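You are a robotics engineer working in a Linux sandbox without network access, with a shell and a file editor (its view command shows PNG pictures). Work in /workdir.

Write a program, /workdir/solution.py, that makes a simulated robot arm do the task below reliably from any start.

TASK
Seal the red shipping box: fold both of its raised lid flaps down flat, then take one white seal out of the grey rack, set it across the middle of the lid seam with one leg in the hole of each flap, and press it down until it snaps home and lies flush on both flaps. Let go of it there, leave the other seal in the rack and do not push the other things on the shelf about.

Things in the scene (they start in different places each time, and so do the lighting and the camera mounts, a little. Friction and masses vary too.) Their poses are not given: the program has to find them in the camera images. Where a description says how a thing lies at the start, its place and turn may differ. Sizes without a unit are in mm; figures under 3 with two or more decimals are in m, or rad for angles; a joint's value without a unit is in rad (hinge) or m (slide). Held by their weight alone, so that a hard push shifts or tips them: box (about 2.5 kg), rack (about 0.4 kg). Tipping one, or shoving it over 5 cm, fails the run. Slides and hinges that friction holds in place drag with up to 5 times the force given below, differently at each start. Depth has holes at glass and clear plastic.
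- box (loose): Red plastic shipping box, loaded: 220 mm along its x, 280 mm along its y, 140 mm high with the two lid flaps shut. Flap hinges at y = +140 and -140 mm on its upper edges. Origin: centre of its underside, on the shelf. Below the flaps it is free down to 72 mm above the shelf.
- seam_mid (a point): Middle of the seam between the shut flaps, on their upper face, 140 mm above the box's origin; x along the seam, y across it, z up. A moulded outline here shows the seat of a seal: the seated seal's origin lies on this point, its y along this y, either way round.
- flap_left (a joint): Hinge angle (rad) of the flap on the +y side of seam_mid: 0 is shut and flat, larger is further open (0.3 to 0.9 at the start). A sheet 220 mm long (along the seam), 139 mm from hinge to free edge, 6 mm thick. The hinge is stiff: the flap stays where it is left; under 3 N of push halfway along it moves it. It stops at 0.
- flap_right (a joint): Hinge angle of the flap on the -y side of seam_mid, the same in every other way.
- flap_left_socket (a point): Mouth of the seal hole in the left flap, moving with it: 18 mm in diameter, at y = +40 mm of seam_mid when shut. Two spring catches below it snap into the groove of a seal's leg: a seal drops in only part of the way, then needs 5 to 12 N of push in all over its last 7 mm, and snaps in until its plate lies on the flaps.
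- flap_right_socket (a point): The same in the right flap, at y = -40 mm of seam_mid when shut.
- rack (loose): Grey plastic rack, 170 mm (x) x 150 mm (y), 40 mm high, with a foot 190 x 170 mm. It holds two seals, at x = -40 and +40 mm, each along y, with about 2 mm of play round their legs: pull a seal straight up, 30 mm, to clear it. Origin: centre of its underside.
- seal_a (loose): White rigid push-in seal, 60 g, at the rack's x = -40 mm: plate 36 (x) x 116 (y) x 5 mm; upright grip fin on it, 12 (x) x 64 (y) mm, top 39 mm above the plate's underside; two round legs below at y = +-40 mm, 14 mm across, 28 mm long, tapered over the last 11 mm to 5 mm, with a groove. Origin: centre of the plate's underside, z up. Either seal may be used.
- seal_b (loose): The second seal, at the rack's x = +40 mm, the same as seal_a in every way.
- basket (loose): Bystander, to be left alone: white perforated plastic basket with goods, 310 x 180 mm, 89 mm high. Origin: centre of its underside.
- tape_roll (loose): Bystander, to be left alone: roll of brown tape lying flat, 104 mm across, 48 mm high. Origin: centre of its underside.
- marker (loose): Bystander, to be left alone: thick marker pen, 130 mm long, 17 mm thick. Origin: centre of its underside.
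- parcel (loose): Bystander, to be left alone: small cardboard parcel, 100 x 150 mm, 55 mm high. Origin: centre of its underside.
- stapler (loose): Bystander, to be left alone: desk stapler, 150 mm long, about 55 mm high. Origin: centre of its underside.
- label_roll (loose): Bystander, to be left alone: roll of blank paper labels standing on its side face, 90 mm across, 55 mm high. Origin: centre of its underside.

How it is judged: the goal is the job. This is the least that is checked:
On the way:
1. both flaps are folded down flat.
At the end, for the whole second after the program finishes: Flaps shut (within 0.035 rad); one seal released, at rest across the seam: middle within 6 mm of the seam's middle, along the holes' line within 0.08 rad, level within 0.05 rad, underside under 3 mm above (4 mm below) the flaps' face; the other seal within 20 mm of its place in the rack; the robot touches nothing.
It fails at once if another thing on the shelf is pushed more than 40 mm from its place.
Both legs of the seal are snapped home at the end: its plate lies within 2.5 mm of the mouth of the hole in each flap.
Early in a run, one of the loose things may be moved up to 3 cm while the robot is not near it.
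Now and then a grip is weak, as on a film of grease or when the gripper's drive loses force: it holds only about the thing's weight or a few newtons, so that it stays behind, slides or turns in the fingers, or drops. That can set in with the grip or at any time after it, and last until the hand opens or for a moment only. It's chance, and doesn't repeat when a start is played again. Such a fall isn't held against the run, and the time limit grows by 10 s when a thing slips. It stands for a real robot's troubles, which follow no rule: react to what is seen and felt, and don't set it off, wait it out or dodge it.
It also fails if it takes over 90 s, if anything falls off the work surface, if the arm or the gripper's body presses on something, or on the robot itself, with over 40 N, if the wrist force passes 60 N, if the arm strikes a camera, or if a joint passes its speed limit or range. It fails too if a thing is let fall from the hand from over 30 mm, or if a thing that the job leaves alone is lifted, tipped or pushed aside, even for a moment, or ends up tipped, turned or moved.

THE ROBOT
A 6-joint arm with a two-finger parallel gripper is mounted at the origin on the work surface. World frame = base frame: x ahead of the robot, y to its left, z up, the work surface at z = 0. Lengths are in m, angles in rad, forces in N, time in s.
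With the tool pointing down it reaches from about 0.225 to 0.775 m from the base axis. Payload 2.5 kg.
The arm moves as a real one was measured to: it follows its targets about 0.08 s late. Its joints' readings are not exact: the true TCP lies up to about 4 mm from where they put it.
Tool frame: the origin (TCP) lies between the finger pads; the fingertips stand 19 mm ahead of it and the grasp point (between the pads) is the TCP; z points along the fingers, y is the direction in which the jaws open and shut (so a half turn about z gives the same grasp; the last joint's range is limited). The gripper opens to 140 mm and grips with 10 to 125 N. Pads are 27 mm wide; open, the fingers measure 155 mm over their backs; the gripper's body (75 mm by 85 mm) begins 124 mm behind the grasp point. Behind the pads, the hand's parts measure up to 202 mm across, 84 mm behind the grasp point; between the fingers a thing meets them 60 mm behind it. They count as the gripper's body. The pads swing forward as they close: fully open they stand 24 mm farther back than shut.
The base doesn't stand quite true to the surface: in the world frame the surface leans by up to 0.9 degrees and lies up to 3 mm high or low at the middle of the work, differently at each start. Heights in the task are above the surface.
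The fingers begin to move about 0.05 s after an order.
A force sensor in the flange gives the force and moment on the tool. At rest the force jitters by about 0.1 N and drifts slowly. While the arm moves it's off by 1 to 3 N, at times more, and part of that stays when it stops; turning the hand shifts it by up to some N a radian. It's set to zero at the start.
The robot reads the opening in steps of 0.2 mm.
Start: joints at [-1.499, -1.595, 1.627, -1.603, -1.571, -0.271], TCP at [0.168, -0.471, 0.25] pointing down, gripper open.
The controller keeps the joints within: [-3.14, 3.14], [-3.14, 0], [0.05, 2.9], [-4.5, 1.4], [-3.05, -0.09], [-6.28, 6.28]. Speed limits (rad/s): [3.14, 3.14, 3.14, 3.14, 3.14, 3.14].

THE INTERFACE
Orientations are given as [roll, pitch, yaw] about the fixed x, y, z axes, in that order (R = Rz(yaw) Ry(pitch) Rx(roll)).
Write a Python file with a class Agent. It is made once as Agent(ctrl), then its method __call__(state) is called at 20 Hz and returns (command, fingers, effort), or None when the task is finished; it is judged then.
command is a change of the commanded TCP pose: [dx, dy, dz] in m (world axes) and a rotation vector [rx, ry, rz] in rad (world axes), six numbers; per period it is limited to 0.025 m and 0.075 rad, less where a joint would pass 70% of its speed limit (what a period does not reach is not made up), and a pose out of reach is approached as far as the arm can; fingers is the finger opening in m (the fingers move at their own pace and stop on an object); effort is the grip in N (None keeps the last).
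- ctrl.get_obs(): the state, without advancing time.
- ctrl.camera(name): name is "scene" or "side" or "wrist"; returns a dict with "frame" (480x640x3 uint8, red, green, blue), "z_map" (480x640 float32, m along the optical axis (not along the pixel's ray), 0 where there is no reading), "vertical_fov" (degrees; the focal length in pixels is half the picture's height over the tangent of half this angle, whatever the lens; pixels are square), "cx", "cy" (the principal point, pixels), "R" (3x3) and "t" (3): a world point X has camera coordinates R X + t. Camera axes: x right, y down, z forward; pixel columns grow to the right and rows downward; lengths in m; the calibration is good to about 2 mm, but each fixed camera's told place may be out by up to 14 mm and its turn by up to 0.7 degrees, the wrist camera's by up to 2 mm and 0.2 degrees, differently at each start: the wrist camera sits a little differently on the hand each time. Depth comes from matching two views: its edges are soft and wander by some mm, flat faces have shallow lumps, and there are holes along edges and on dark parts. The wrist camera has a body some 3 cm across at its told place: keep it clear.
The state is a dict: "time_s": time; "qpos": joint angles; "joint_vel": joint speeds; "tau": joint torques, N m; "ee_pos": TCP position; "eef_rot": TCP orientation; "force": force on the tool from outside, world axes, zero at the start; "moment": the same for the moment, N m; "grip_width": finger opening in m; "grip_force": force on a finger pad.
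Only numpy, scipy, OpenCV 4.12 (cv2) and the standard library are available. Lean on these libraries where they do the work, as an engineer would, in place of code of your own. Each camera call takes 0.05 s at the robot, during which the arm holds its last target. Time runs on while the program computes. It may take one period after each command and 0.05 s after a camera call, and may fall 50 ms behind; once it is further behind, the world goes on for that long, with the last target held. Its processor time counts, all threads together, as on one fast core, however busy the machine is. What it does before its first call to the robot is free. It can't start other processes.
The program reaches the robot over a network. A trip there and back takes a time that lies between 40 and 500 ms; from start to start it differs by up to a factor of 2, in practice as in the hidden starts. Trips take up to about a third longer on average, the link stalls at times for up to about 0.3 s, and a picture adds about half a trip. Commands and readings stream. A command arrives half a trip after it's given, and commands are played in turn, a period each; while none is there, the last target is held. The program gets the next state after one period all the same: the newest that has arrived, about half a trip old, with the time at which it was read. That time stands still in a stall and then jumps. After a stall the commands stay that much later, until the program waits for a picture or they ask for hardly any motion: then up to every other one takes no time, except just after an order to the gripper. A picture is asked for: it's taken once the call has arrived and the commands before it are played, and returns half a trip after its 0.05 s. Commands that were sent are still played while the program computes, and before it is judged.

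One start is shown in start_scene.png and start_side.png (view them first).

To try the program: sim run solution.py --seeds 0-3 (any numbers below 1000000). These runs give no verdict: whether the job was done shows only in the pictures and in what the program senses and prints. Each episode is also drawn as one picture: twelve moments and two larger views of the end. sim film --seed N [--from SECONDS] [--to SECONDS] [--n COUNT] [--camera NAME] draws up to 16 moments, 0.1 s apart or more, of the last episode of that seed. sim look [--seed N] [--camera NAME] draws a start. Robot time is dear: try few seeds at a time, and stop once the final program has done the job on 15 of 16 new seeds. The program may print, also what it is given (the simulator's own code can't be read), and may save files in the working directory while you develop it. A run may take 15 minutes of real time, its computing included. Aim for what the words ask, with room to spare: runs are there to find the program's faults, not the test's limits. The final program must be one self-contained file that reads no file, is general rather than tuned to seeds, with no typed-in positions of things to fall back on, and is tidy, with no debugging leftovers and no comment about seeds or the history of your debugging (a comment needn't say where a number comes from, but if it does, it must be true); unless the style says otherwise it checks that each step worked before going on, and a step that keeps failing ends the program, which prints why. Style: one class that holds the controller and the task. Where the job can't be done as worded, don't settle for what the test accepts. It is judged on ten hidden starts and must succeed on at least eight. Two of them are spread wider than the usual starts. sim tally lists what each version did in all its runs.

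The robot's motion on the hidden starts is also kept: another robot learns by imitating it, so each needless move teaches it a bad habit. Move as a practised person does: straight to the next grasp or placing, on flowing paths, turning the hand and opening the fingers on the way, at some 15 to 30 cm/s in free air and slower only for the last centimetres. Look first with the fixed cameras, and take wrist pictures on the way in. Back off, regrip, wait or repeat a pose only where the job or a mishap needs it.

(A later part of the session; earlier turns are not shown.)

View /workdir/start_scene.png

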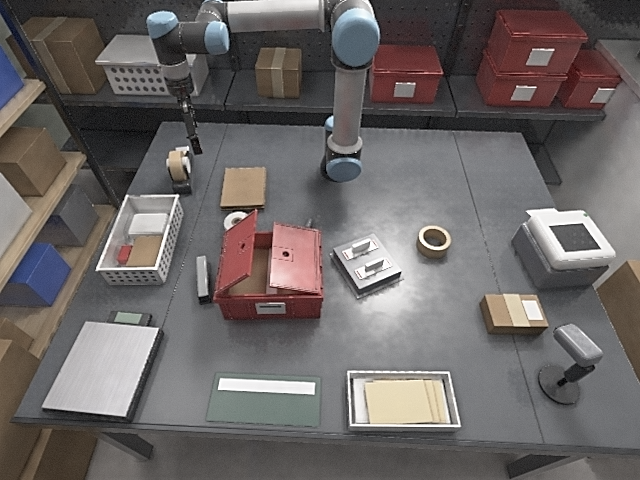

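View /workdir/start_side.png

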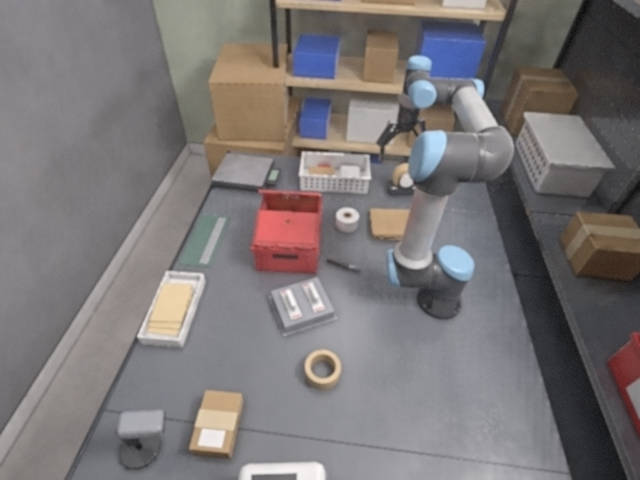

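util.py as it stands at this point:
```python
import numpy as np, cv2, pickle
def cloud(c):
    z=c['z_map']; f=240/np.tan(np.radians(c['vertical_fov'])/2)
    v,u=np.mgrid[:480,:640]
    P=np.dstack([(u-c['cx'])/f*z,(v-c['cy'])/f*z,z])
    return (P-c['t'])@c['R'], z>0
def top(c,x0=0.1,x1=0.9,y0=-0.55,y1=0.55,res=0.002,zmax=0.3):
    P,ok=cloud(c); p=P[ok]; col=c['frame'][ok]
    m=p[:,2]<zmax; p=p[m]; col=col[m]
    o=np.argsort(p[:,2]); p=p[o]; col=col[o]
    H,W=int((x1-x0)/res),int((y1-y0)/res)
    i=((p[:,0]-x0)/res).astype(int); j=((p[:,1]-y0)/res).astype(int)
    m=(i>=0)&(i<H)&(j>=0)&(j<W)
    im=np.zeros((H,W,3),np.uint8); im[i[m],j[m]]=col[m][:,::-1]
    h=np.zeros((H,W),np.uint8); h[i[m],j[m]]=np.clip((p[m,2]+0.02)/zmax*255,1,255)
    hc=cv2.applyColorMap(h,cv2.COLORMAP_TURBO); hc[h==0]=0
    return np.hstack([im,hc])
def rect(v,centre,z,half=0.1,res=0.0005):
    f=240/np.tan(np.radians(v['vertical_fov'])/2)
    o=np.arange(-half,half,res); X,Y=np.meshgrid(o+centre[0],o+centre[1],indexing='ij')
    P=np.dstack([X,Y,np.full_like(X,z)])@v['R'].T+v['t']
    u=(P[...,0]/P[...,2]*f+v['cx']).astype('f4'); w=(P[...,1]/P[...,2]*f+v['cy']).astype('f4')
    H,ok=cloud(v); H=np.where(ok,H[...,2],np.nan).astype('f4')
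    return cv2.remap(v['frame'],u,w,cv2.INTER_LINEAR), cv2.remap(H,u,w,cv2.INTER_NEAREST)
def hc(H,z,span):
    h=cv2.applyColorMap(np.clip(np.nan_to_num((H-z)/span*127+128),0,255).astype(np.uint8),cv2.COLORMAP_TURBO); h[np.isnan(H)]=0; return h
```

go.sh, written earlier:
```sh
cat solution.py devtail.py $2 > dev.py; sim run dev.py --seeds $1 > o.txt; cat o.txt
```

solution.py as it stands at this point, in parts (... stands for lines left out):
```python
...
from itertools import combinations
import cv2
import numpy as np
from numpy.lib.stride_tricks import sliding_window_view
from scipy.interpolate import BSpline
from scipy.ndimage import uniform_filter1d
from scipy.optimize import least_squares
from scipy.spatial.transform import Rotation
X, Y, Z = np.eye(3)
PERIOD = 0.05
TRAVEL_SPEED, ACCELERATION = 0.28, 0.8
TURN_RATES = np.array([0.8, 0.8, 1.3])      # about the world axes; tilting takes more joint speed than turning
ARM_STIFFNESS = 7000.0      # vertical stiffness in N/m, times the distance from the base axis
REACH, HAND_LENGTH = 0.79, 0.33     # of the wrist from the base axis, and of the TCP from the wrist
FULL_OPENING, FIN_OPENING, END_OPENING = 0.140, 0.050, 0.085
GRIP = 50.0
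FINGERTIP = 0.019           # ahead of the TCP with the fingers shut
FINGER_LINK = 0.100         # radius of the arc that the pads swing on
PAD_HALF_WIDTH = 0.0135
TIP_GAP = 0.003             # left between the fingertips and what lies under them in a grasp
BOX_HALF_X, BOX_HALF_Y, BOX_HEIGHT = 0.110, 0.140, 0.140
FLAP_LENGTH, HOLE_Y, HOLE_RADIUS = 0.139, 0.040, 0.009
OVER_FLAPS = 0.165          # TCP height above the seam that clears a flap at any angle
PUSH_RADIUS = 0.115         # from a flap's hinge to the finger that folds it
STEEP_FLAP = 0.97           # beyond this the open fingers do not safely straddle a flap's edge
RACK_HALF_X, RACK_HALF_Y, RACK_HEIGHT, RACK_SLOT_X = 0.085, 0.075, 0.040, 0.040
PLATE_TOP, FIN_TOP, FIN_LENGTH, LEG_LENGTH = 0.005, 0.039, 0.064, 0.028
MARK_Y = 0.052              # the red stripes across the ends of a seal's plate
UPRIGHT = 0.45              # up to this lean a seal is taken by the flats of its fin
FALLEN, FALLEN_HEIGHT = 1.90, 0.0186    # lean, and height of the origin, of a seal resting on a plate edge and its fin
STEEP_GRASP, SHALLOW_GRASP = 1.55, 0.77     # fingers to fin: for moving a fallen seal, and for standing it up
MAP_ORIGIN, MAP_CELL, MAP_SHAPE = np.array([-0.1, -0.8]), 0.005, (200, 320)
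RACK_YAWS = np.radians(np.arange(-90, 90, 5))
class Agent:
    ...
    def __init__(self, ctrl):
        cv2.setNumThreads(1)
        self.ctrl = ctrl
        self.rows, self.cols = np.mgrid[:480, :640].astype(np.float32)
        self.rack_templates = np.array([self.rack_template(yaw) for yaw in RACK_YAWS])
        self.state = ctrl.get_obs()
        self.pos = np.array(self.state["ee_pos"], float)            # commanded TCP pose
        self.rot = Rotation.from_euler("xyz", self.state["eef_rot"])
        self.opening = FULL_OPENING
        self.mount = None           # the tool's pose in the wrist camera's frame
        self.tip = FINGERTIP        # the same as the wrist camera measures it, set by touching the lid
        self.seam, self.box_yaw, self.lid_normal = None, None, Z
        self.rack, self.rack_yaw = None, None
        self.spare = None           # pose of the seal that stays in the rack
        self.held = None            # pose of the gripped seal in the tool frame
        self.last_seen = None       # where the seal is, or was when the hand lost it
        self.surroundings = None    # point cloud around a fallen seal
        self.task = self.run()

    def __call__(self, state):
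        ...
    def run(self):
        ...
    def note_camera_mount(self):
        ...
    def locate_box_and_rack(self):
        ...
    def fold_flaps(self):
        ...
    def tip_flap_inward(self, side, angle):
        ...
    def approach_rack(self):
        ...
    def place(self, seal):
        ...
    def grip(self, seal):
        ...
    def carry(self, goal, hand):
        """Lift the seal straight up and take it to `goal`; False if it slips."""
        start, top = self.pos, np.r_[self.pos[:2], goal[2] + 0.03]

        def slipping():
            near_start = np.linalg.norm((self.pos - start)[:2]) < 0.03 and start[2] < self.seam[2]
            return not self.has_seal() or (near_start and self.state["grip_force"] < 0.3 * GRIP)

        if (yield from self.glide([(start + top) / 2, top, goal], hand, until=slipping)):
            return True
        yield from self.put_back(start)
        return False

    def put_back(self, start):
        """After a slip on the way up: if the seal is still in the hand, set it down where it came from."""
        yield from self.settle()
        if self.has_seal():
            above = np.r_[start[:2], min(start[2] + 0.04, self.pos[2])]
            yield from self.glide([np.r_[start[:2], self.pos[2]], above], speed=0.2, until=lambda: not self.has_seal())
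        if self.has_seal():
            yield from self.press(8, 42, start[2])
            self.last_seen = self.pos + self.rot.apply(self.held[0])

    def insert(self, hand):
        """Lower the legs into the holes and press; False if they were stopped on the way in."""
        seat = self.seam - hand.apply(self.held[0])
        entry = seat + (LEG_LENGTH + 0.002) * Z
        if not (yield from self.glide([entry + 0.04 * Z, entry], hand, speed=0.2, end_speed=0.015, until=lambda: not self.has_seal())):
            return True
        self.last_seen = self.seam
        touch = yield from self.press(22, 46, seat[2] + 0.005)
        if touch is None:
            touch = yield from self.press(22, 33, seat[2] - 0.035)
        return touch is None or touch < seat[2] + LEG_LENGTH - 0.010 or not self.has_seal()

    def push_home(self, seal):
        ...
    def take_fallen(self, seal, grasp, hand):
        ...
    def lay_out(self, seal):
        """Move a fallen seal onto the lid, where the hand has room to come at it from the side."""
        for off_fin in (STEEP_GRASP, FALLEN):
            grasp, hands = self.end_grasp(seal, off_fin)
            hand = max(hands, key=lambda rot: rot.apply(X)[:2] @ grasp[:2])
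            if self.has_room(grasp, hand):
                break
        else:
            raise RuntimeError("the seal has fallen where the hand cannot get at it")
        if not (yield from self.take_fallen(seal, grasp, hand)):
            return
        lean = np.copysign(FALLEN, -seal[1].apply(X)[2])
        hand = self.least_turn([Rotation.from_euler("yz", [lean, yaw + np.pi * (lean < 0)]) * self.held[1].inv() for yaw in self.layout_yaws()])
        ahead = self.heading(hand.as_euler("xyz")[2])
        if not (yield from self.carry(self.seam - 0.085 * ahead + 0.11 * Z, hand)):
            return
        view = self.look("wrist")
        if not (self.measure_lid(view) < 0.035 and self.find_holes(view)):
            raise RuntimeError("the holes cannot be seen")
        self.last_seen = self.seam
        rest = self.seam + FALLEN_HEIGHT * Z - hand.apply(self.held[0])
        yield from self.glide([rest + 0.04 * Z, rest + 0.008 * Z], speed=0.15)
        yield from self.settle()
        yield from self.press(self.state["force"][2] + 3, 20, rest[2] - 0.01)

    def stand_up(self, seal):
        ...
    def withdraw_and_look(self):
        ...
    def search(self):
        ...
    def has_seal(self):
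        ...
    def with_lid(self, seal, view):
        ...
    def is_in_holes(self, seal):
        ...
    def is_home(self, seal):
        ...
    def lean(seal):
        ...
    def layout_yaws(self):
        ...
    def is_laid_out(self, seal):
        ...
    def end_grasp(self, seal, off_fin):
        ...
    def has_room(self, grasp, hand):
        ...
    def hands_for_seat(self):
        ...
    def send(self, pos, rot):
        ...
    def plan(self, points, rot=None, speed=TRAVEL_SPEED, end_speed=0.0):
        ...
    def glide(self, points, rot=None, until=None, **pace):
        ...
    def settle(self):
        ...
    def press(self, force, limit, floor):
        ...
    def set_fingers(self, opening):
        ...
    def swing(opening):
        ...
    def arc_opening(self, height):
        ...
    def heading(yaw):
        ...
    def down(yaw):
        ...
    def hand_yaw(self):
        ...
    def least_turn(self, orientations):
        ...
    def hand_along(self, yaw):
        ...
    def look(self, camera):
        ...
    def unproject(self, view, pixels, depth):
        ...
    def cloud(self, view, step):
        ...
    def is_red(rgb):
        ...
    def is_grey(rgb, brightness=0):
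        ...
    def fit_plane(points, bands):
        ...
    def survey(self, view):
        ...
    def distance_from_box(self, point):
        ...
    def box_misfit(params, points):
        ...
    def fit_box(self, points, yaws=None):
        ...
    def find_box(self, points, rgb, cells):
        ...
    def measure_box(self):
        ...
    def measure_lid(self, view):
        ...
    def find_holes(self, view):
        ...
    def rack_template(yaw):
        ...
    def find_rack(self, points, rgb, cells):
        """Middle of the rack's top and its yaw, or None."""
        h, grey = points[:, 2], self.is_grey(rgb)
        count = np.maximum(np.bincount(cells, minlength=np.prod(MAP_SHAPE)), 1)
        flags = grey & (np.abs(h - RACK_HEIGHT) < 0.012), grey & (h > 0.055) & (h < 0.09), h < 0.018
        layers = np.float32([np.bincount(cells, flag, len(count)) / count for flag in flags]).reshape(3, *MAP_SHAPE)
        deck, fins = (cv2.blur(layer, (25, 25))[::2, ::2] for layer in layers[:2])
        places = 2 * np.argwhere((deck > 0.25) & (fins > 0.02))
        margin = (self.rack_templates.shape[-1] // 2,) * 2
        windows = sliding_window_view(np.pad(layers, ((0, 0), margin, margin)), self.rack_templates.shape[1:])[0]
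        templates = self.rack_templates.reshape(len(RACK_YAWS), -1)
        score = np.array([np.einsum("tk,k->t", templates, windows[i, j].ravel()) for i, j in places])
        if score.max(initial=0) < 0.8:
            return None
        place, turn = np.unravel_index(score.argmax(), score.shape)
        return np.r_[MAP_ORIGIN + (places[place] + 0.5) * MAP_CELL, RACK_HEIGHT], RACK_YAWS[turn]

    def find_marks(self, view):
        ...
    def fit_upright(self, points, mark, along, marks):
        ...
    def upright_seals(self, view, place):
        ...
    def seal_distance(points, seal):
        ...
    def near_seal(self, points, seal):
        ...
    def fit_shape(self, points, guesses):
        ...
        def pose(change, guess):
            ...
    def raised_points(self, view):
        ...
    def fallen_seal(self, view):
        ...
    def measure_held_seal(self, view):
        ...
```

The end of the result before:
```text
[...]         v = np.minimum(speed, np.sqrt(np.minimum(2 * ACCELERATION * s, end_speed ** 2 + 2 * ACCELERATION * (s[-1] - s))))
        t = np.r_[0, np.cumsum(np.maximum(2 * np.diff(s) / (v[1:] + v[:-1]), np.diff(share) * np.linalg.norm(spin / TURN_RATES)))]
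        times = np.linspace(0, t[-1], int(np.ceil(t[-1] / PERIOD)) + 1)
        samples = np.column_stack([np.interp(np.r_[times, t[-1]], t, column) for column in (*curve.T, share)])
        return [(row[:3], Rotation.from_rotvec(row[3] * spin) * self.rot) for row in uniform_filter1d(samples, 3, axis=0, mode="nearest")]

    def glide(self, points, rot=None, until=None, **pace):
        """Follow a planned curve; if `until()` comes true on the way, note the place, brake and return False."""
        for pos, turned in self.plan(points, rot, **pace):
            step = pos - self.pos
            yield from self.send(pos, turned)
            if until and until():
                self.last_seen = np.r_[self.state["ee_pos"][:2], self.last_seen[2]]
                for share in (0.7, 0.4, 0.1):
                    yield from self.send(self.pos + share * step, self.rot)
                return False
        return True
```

```bash
cd /workdir; python - <<'E'
exec(open('ed.py').read())
rep('''        start, top = self.pos, np.r_[self.pos[:2], goal[2] + 0.03]
''','''        start, start_hand = self.pos, self.rot
        top = np.r_[start[:2], goal[2] + 0.03]
''')
rep("self.put_back(start)","self.put_back(start, start_hand)")
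rep("def put_back(self, start)","def put_back(self, start, hand)")
rep("self.pos[2]], above], speed=0.2,","self.pos[2]], above], hand, speed=0.2,")
rep("self.press(22, 46,","self.press(22, 44,")
rep('''        hand = self.least_turn([Rotation.from_euler("yz", [lean, yaw + np.pi * (lean < 0)]) * self.held[1].inv() for yaw in self.layout_yaws()])
''','''        lying = [Rotation.from_euler("yz", [lean, yaw + np.pi * (lean < 0)]) for yaw in self.layout_yaws()]
        hand = self.least_turn([frame * self.held[1].inv() for frame in lying])
''')
rep("# the same as the wrist camera measures it, set by touching the lid","# FINGERTIP by the wrist camera's measure, set on touching the lid")
done()
E
cat > t4.py <<'E'
from util import *
from solution import *
import glob,solution
src=open('solution.py').read().replace("        if score.max(initial=0)","        self.sc=score.max(initial=0); self.sc2=np.max([r.max() for r,p in zip(score,places) if np.linalg.norm(p-places[score.max(1).argmax()])>30],initial=-9)\n        if score.max(initial=0)")
exec(src)
for f in sorted(glob.glob('data/r_*')):
    pics,rows=pickle.load(open(f,'rb'))
    class C:
        def camera(s,n): return s.p
        def get_obs(s): return rows[0][0]
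    c=C();a=Agent(c); c.p=[p for p in pics if p['cam']=='scene'][0]
    out=[]
    for gain in (1,0.4):
        c.p=dict(c.p,frame=(c.p['frame']*gain).astype('u1')); S=a.survey(a.look('')); b=a.find_box(*S); r=a.find_rack(*S); out+=[b and b[0][:2].round(2),b and round(b[1]%np.pi,2),r and r[0][:2].round(2),round(a.sc,2),round(a.sc2,2)]
    w=[p for p in pics if p['cam']=='wrist']
    print(f[7:11],*out[:5],'|',*out[8:],out[5] is not None,[int(np.percentile(p['frame'][...,1],99)) for p in w[:6]],int(np.median(pics[1]['frame'])))
E
python t4.py
```

```text
0423 [0.59 0.18] 2.94 [ 0.52 -0.22] 1.49 0.49 | 1.5 0.49 True [255, 228, 201, 230, 237, 244] 100
3550 [ 0.63 -0.21] 2.91 [0.48 0.09] 1.47 0.46 | 1.47 0.48 True [240, 255, 255, 237, 255, 255] 111
4487 [ 0.59 -0.22] 2.86 [0.65 0.14] 1.63 0.49 | 1.64 0.48 True [240, 238, 207, 227, 229] 106
4496 [0.51 0.25] 0.27 [ 0.52 -0.25] 1.47 0.47 | 1.47 0.45 True [248, 221, 255, 249, 233] 129
4669 [0.54 0.17] 0.01 [ 0.52 -0.29] 1.46 0.51 | 1.46 0.5 True [232, 232, 212, 227, 240, 241] 97
5153 [ 0.57 -0.19] 2.93 [0.62 0.08] 1.53 0.47 | 1.53 0.44 True [236, 253, 248, 231, 233, 225] 98
5186 [ 0.57 -0.24] 0.06 [0.55 0.31] 1.52 0.46 | 1.53 0.48 True [236, 255, 228, 255, 255, 233] 100
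5443 [ 0.62 -0.09] 2.89 [0.48 0.24] 1.44 0.47 | 1.44 0.47 True [242, 227, 218, 238, 238, 250] 109
5576 [ 0.62 -0.11] 3.08 [0.6  0.19] 1.53 0.45 | 1.53 0.46 True [240, 247, 230, 236, 230, 231] 102
5772 [0.5  0.28] 3.03 [ 0.59 -0.1 ] 1.52 0.51 | 1.52 0.52 True [248, 231, 232, 244, 247, 248] 95
6194 [0.53 0.15] 2.99 [ 0.59 -0.27] 1.54 0.47 | 1.54 0.46 True [255, 218, 234, 255, 247, 248] 107
6282 [0.49 0.12] 0.21 [ 0.62 -0.18] 1.58 0.53 | 1.59 0.58 True [251, 248, 246, 254, 255, 251] 110
6751 [0.48 0.25] 2.87 [ 0.47 -0.25] 1.39 0.46 | 1.39 0.46 True [242, 247, 206, 245, 248, 245] 99
7101 [0.59 0.13] 2.87 [ 0.47 -0.27] 1.47 0.5 | 1.47 0.5 True [236, 248, 177, 227, 232, 236] 108
7180 [ 0.6  -0.23] 0.09 [0.59 0.29] 1.5 0.52 | 1.51 0.51 True [241, 255, 237, 241, 255, 253] 110
7555 [0.58 0.17] 3.13 [ 0.54 -0.24] 1.6 0.52 | 1.6 0.51 True [234, 255, 196, 255, 232, 232] 103
7601 [0.51 0.28] 3.04 [ 0.55 -0.07] 1.52 0.44 | 1.52 0.46 True [232, 223, 222, 235, 224, 228] 105
8188 [ 0.62 -0.18] 2.9 [0.61 0.24] 1.52 0.44 | 1.53 0.45 True [240, 237, 255, 248, 249] 119
8275 [0.49 0.07] 2.98 [ 0.63 -0.19] 1.59 0.44 | 1.59 0.5 True [240, 248, 247, 255, 237, 245] 104
8650 [0.54 0.17] 0.05 [ 0.61 -0.24] 1.6 0.51 | 1.6 0.52 True [239, 236, 212, 229, 250, 235] 110
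9033 [0.45 0.26] 3.02 [ 0.58 -0.06] 1.55 0.47 | 1.55 0.5 True [235, 231, 241, 249, 250, 250] 105
9198 [ 0.61 -0.28] 2.87 [0.47 0.31] 1.46 0.46 | 1.46 0.46 True [226, 255, 218, 234, 251, 243] 104
```

```bash
cd /workdir; sim run solution.py --seeds 1000-1007 > f1.txt; grep -v -E "drawn|printed" f1.txt | sed 's/(forces smoothed.*limit)//'
cat > ends.py <<'E'
import sys,cv2,numpy as np
ims=[cv2.resize(cv2.imread(l.split()[-1])[675:],(800,300),interpolation=cv2.INTER_AREA) for l in open(sys.argv[1]) if 'drawn' in l]
cv2.imwrite('m.png',np.vstack([np.hstack(ims[i:i+2]) for i in range(0,len(ims),2)]))
E
python ends.py f1.txt
```

View /workdir/m.png

```text
seed 1000: ran (20.08 s, 0.2 s of it while the program computed)
  peaks : {'wrist_N': 35.99, 'joint_speed': 0.54}
    The flaps are shut and the seal lies flush on them.
seed 1001: ran (18.02 s, 0.14 s of it while the program computed)
  peaks : {'wrist_N': 35.95, 'joint_speed': 0.58}
    The flaps are shut and the seal lies flush on them.
seed 1002: ran (17.92 s, 0.11 s of it while the program computed)
  peaks : {'wrist_N': 34.02, 'joint_speed': 0.55}
    The flaps are shut and the seal lies flush on them.
seed 1003: ran (19.03 s, 0.08 s of it while the program computed)
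  peaks : {'wrist_N': 39.12, 'joint_speed': 0.56}
    The flaps are shut and the seal lies flush on them.
seed 1004: ran (18.62 s, 0.07 s of it while the program computed)
  peaks : {'wrist_N': 34.37, 'joint_speed': 0.53}
    The flaps are shut and the seal lies flush on them.
seed 1005: ran (24.04 s, 0.18 s of it while the program computed)
  peaks : {'wrist_N': 35.02, 'joint_speed': 0.56}
    The seal is not home yet: going on from where it lies.
    The flaps are shut and the seal lies flush on them.
seed 1006: ran (27.62 s, 0.16 s of it while the program computed)
  peaks : {'wrist_N': 38.69, 'joint_speed': 0.56}
    The seal is not home yet: going on from where it lies.
    The seal is not home yet: going on from where it lies.
    The flaps are shut and the seal lies flush on them.
seed 1007: ran (22.9 s, 0.1 s of it while the program computed)
  peaks : {'wrist_N': 28.49, 'joint_speed': 0.57}
    The flaps are shut and the seal lies flush on them.
8 run
```

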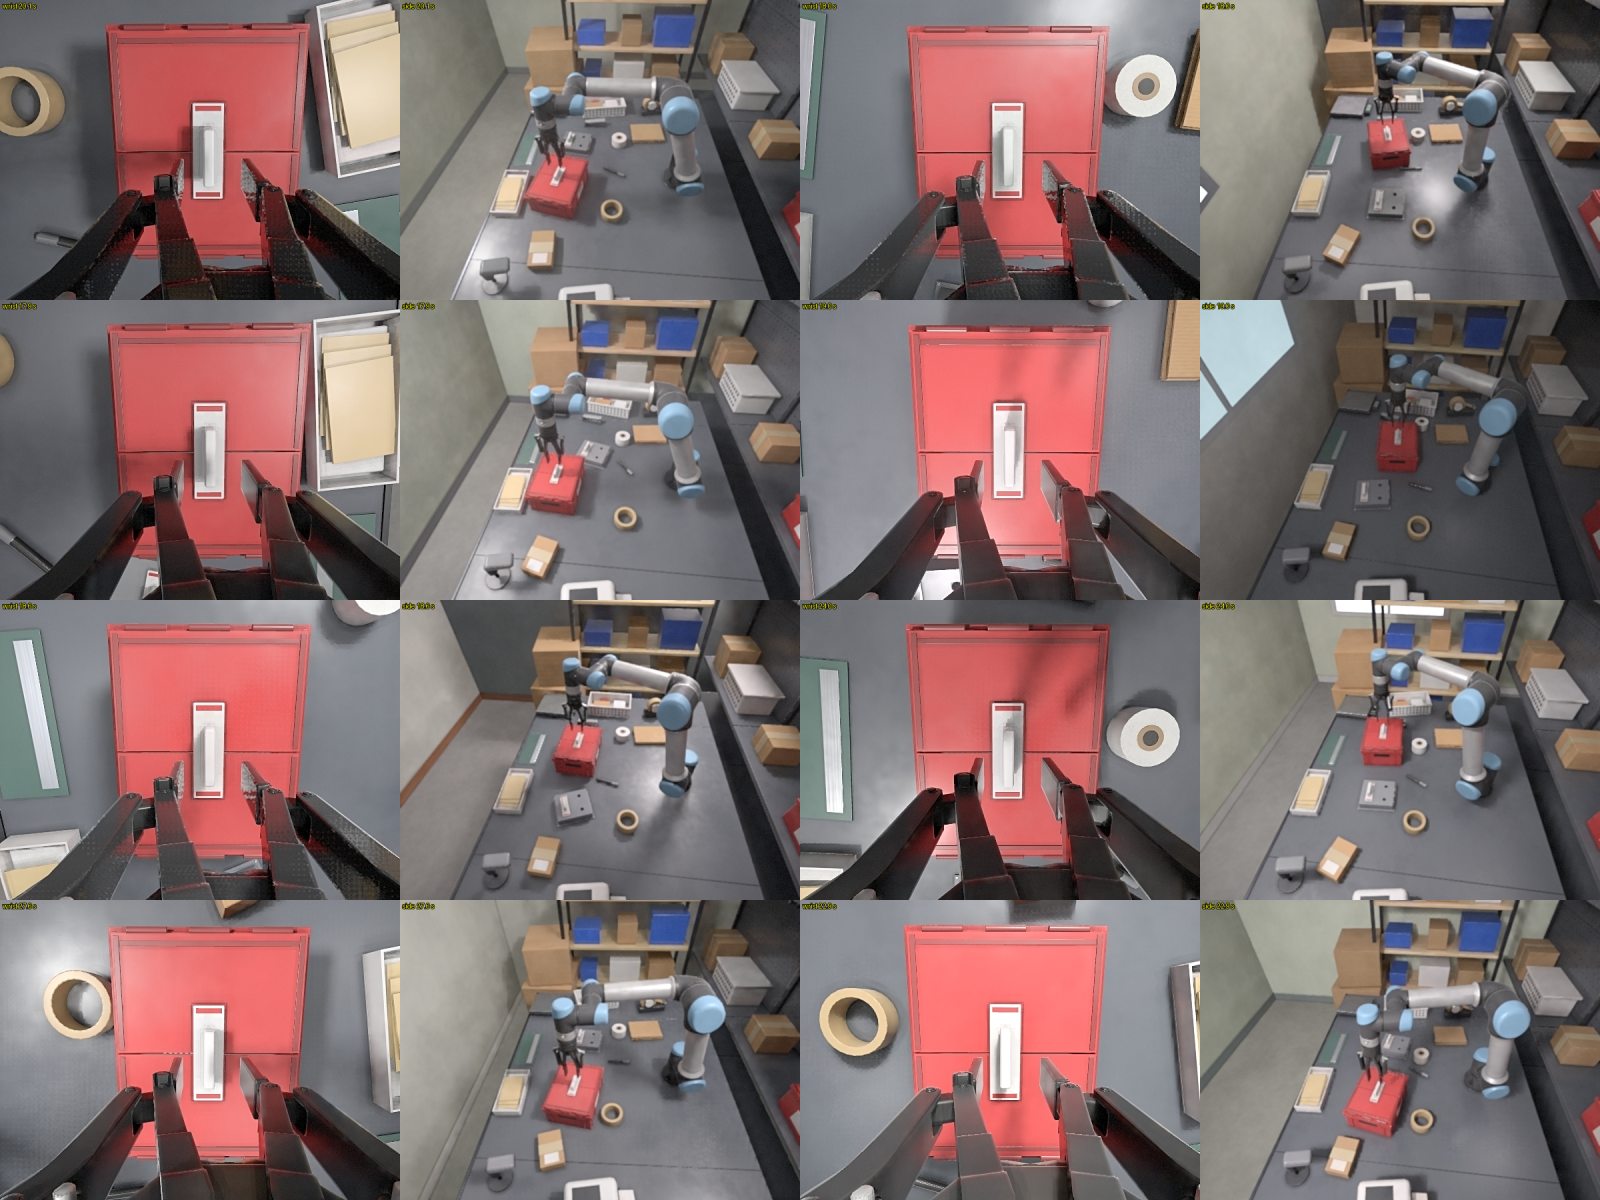

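```bash
cd /workdir; sim film --seed 1006 --from 8.5 --to 22 --n 16 --camera wrist; sim film --seed 1005 --from 8 --to 18 --n 12 --camera wrist
```

```text
picture: /workdir/pics/part_1_1006.png
picture: /workdir/pics/part_2_1005.png
```

View /workdir/pics/part_1_1006.png

View /workdir/pics/part_2_1005.png

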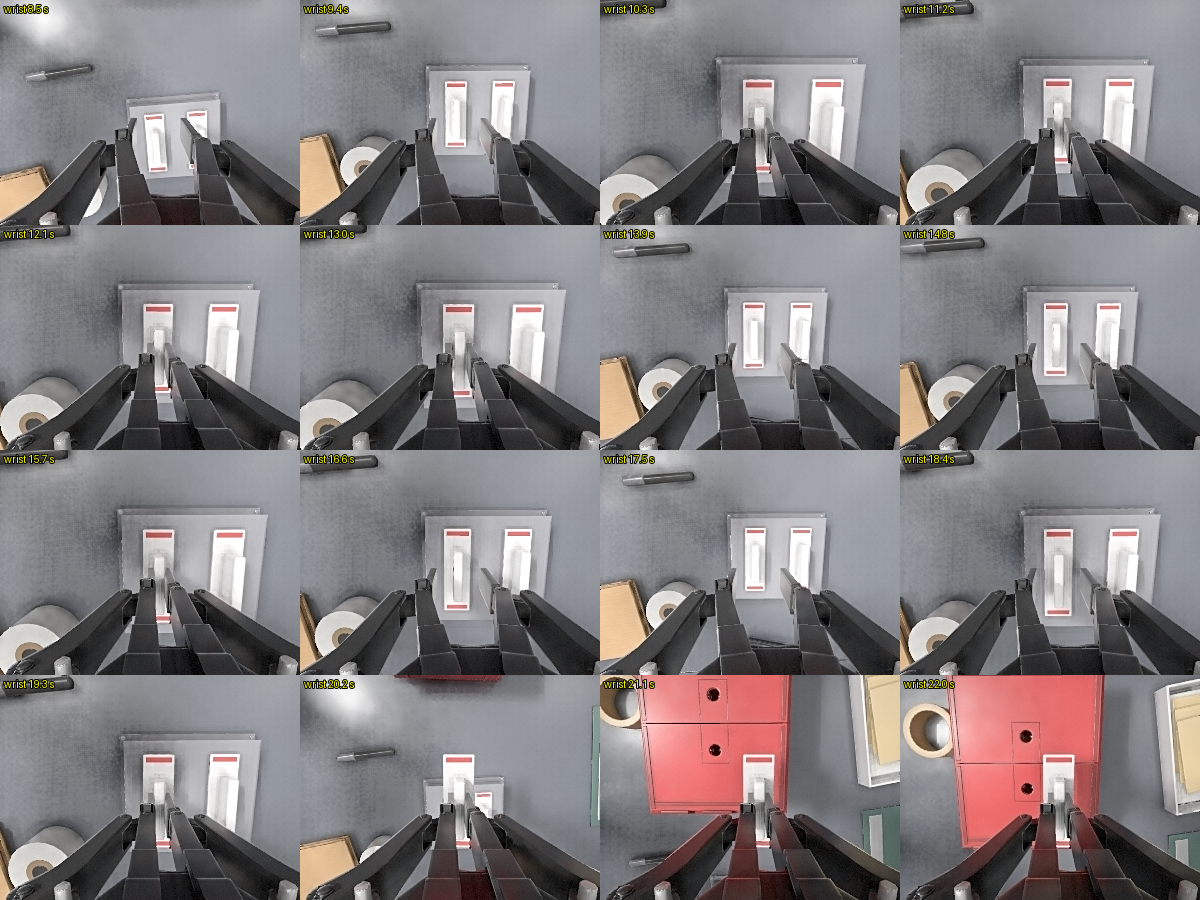

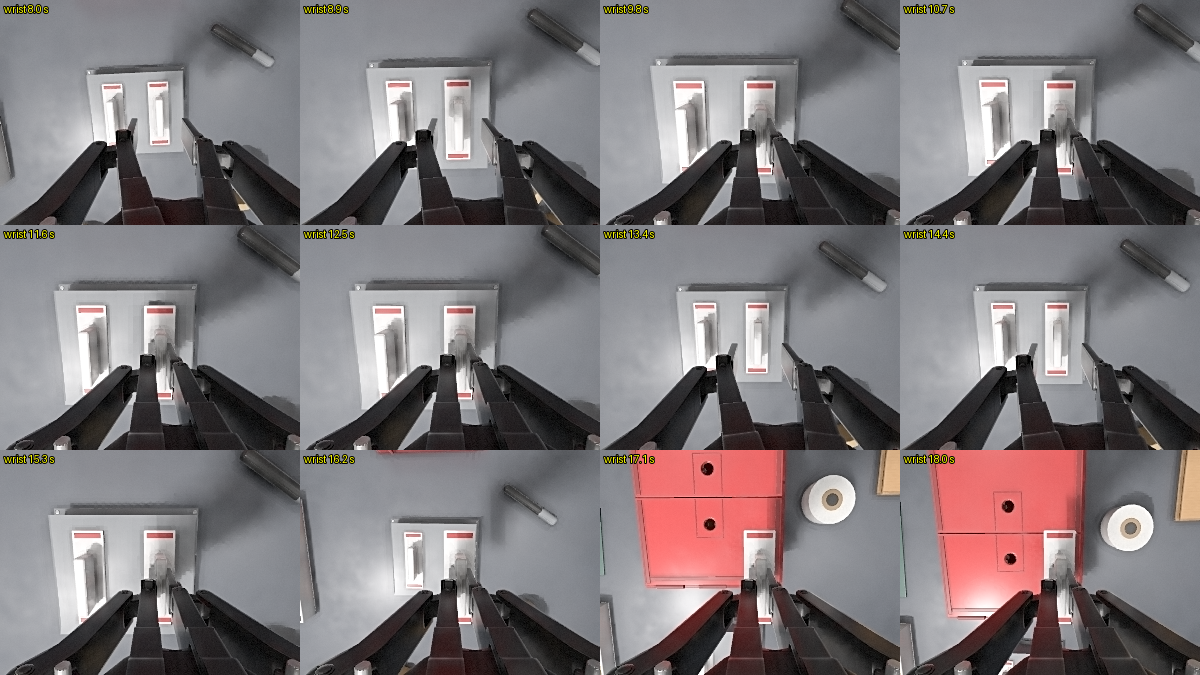

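```bash
cd /workdir; sim run solution.py --seeds 1008-1015 > f2.txt; grep -v -E "drawn|printed" f2.txt | sed 's/(forces smoothed.*limit)//'; python ends.py f2.txt
```

View /workdir/m.png

```text
seed 1008: ran (18.24 s, 0.41 s of it while the program computed)
  peaks : {'wrist_N': 31.56, 'joint_speed': 0.5}
    The flaps are shut and the seal lies flush on them.
seed 1009: ran (19.37 s, 1.22 s of it while the program computed)
  peaks : {'wrist_N': 36.48, 'joint_speed': 0.53}
    The flaps are shut and the seal lies flush on them.
seed 1010: ran (21.57 s, 0.09 s of it while the program computed)
  peaks : {'wrist_N': 33.67, 'joint_speed': 0.59}
    The flaps are shut and the seal lies flush on them.
seed 1011: ran (20.97 s, 0.72 s of it while the program computed)
  peaks : {'wrist_N': 38.71, 'joint_speed': 0.54}
    The flaps are shut and the seal lies flush on them.
seed 1012: ran (20.39 s, 0.39 s of it while the program computed)
  peaks : {'wrist_N': 36.06, 'joint_speed': 0.56}
    The flaps are shut and the seal lies flush on them.
seed 1013: ran (18.07 s, 1.01 s of it while the program computed)
  peaks : {'wrist_N': 39.04, 'joint_speed': 0.55}
    The flaps are shut and the seal lies flush on them.
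seed 1014: ran (27.33 s)
  peaks : {'wrist_N': 37.22, 'joint_speed': 0.56}
    The seal is not home yet: going on from where it lies.
    The flaps are shut and the seal lies flush on them.
seed 1015: ran (20.61 s, 0.62 s of it while the program computed)
  peaks : {'wrist_N': 34.11, 'joint_speed': 0.58}
    The flaps are shut and the seal lies flush on them.
8 run
```

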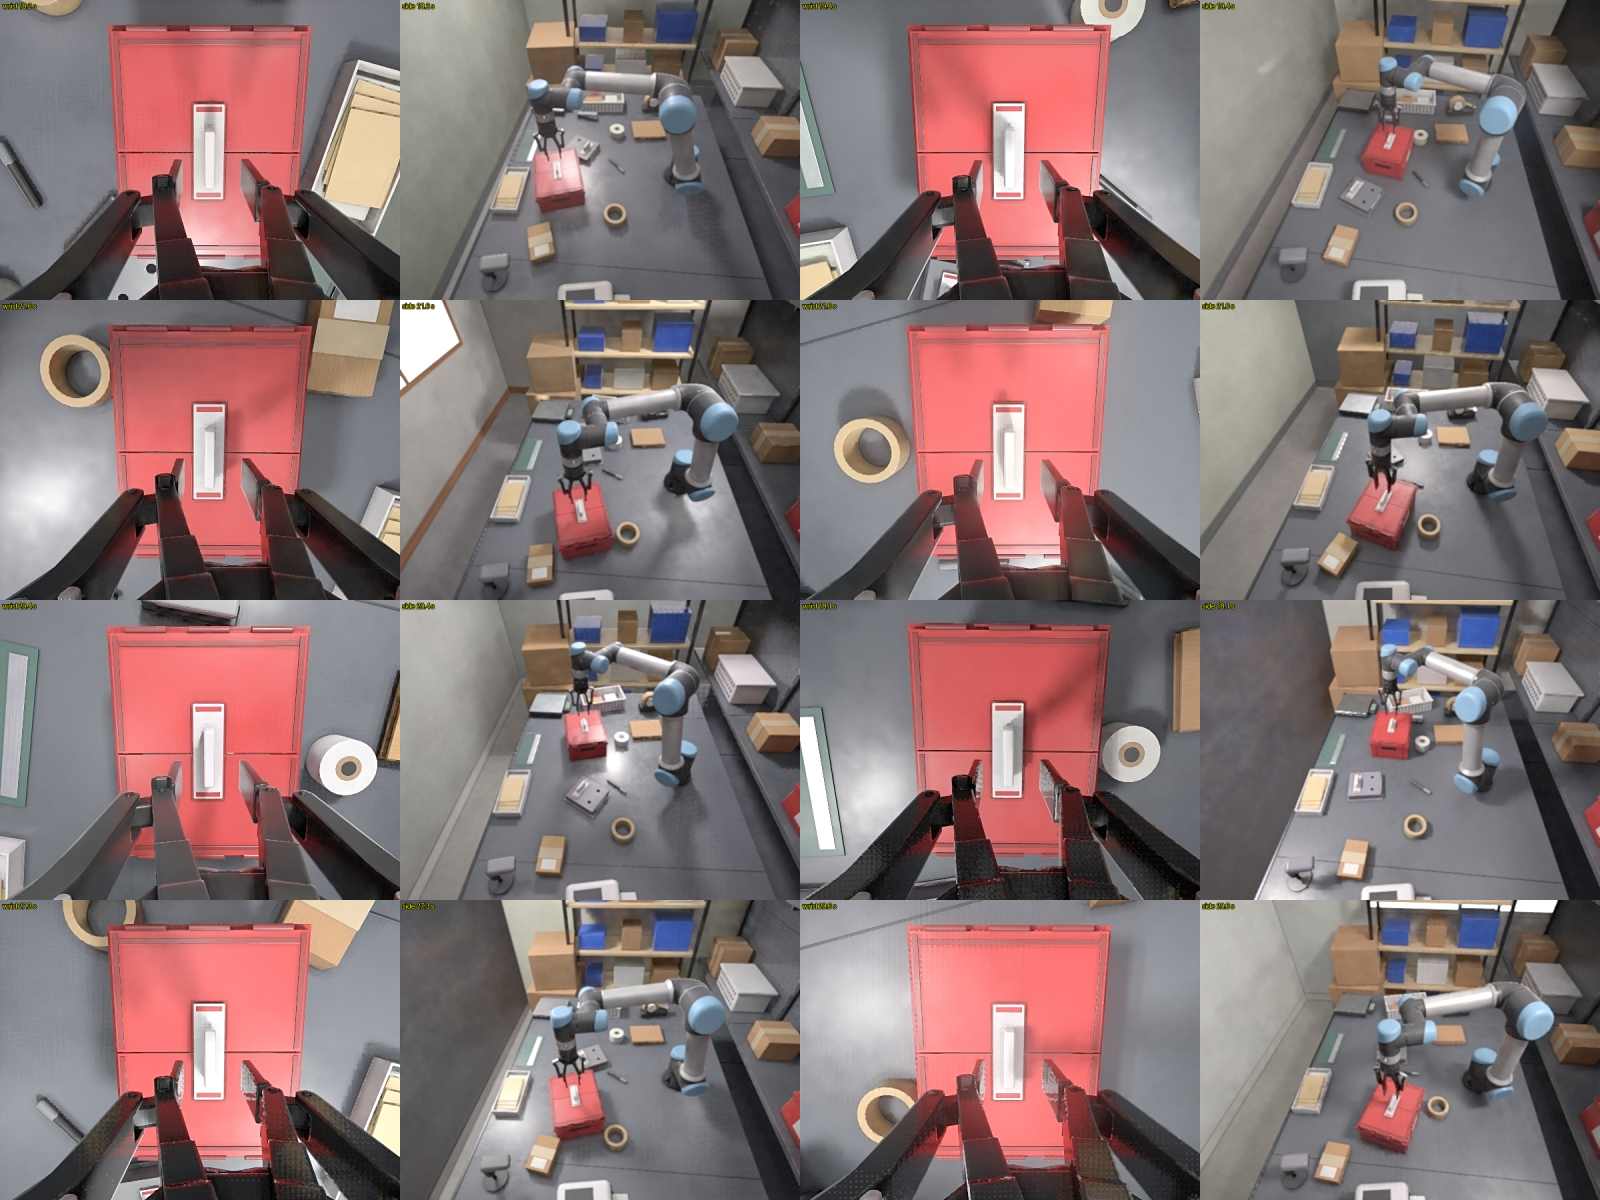

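```bash
cd /workdir; sim film --seed 1014 --from 9 --to 22 --n 12 --camera wrist; cat > t5.py <<'E'
from util import *
from solution import *
pics,rows=pickle.load(open('data/r_7180.pkl','rb'))
class C:
    k=-1
    def camera(s,n): s.k+=1; return pics[s.k]
    def get_obs(s): return rows[0][0]
c=C();a=Agent(c);st=dict(rows[0][0]);pressing=0;last=''
for i in range(3000):
    out=a(st)
    if out is None: break
    g=a.task;n=[]
    while g is not None: n.append(g.gi_code.co_name); g=g.gi_yieldfrom
    if n[1]!=last: last=n[1]; print(i,last,c.k)
    pressing=pressing+1 if 'press' in n else 0
    w=out[1] or (0.0 if 'place' in n and 'carry' in n and a.pos[1]<0.03 or 'put_back' in n else 0.01 if 'place' in n else 0.061)
    st=dict(st,time_s=i*.05,ee_pos=a.pos,eef_rot=a.rot.as_euler('xyz'),joint_vel=np.zeros(6),grip_width=w,grip_force=50*(out[1]==0 and w>0),force=np.array([0,0,30.*(pressing>(25 if 'insert' in n else 8))]))
E
python t5.py; grep -n -i -E "seed|debug|pickle|open\(" solution.py; sim tally | tail -4
mkdir -p dev && mv *.txt t?.py d?.py dev.py devtail.py drop.py base.py tail1.py probe.py ed.py ends.py go.sh log.py util.py p.out m.png m2.png data dev/; ls
```

View /workdir/pics/part_3_1014.png

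```text
picture: /workdir/pics/part_3_1014.png
0 fold_flaps 1
82 approach_rack 3
130 place 4
189 withdraw_and_look 4
The seal is not home yet: going on from where it lies.
206 lay_out 6
371 withdraw_and_look 7
The seal is not home yet: going on from where it lies.
403 stand_up 8
581 withdraw_and_look 9
The flaps are shut and the seal lies flush on them.
version 9, dev.py: 2 runs, on seeds 33-34; peak wrist force 28 N, highest fall 133 mm, largest shift of a thing to be left alone 1 mm
version 10, dev.py: 2 runs, on seeds 3-4; peak wrist force 39 N, highest fall 0 mm, largest shift of a thing to be left alone 0 mm
version 11, dev.py: 1 runs, on seeds 5; peak wrist force 39 N, highest fall 0 mm, largest shift of a thing to be left alone 1 mm
version 12, solution.py as it stands: 16 runs, on seeds 1000-1015; peak wrist force 39 N, highest fall 0 mm, largest shift of a thing to be left alone 1 mm
dev
pics
solution.py
start_scene.png
start_side.png
```

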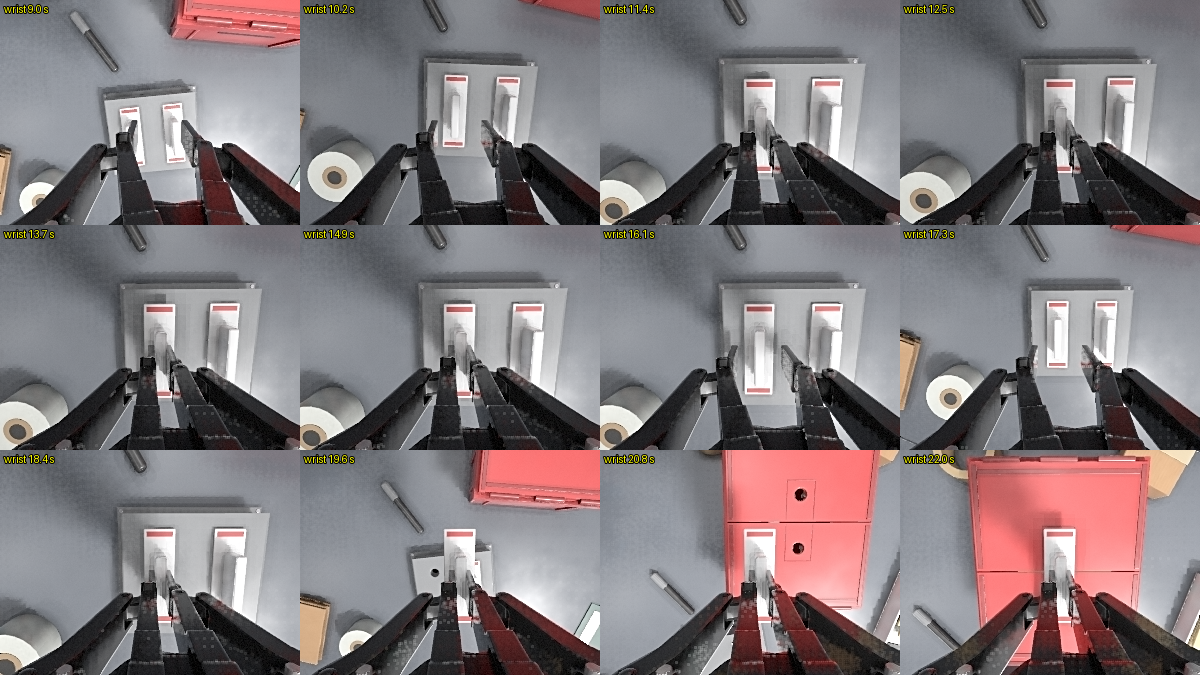

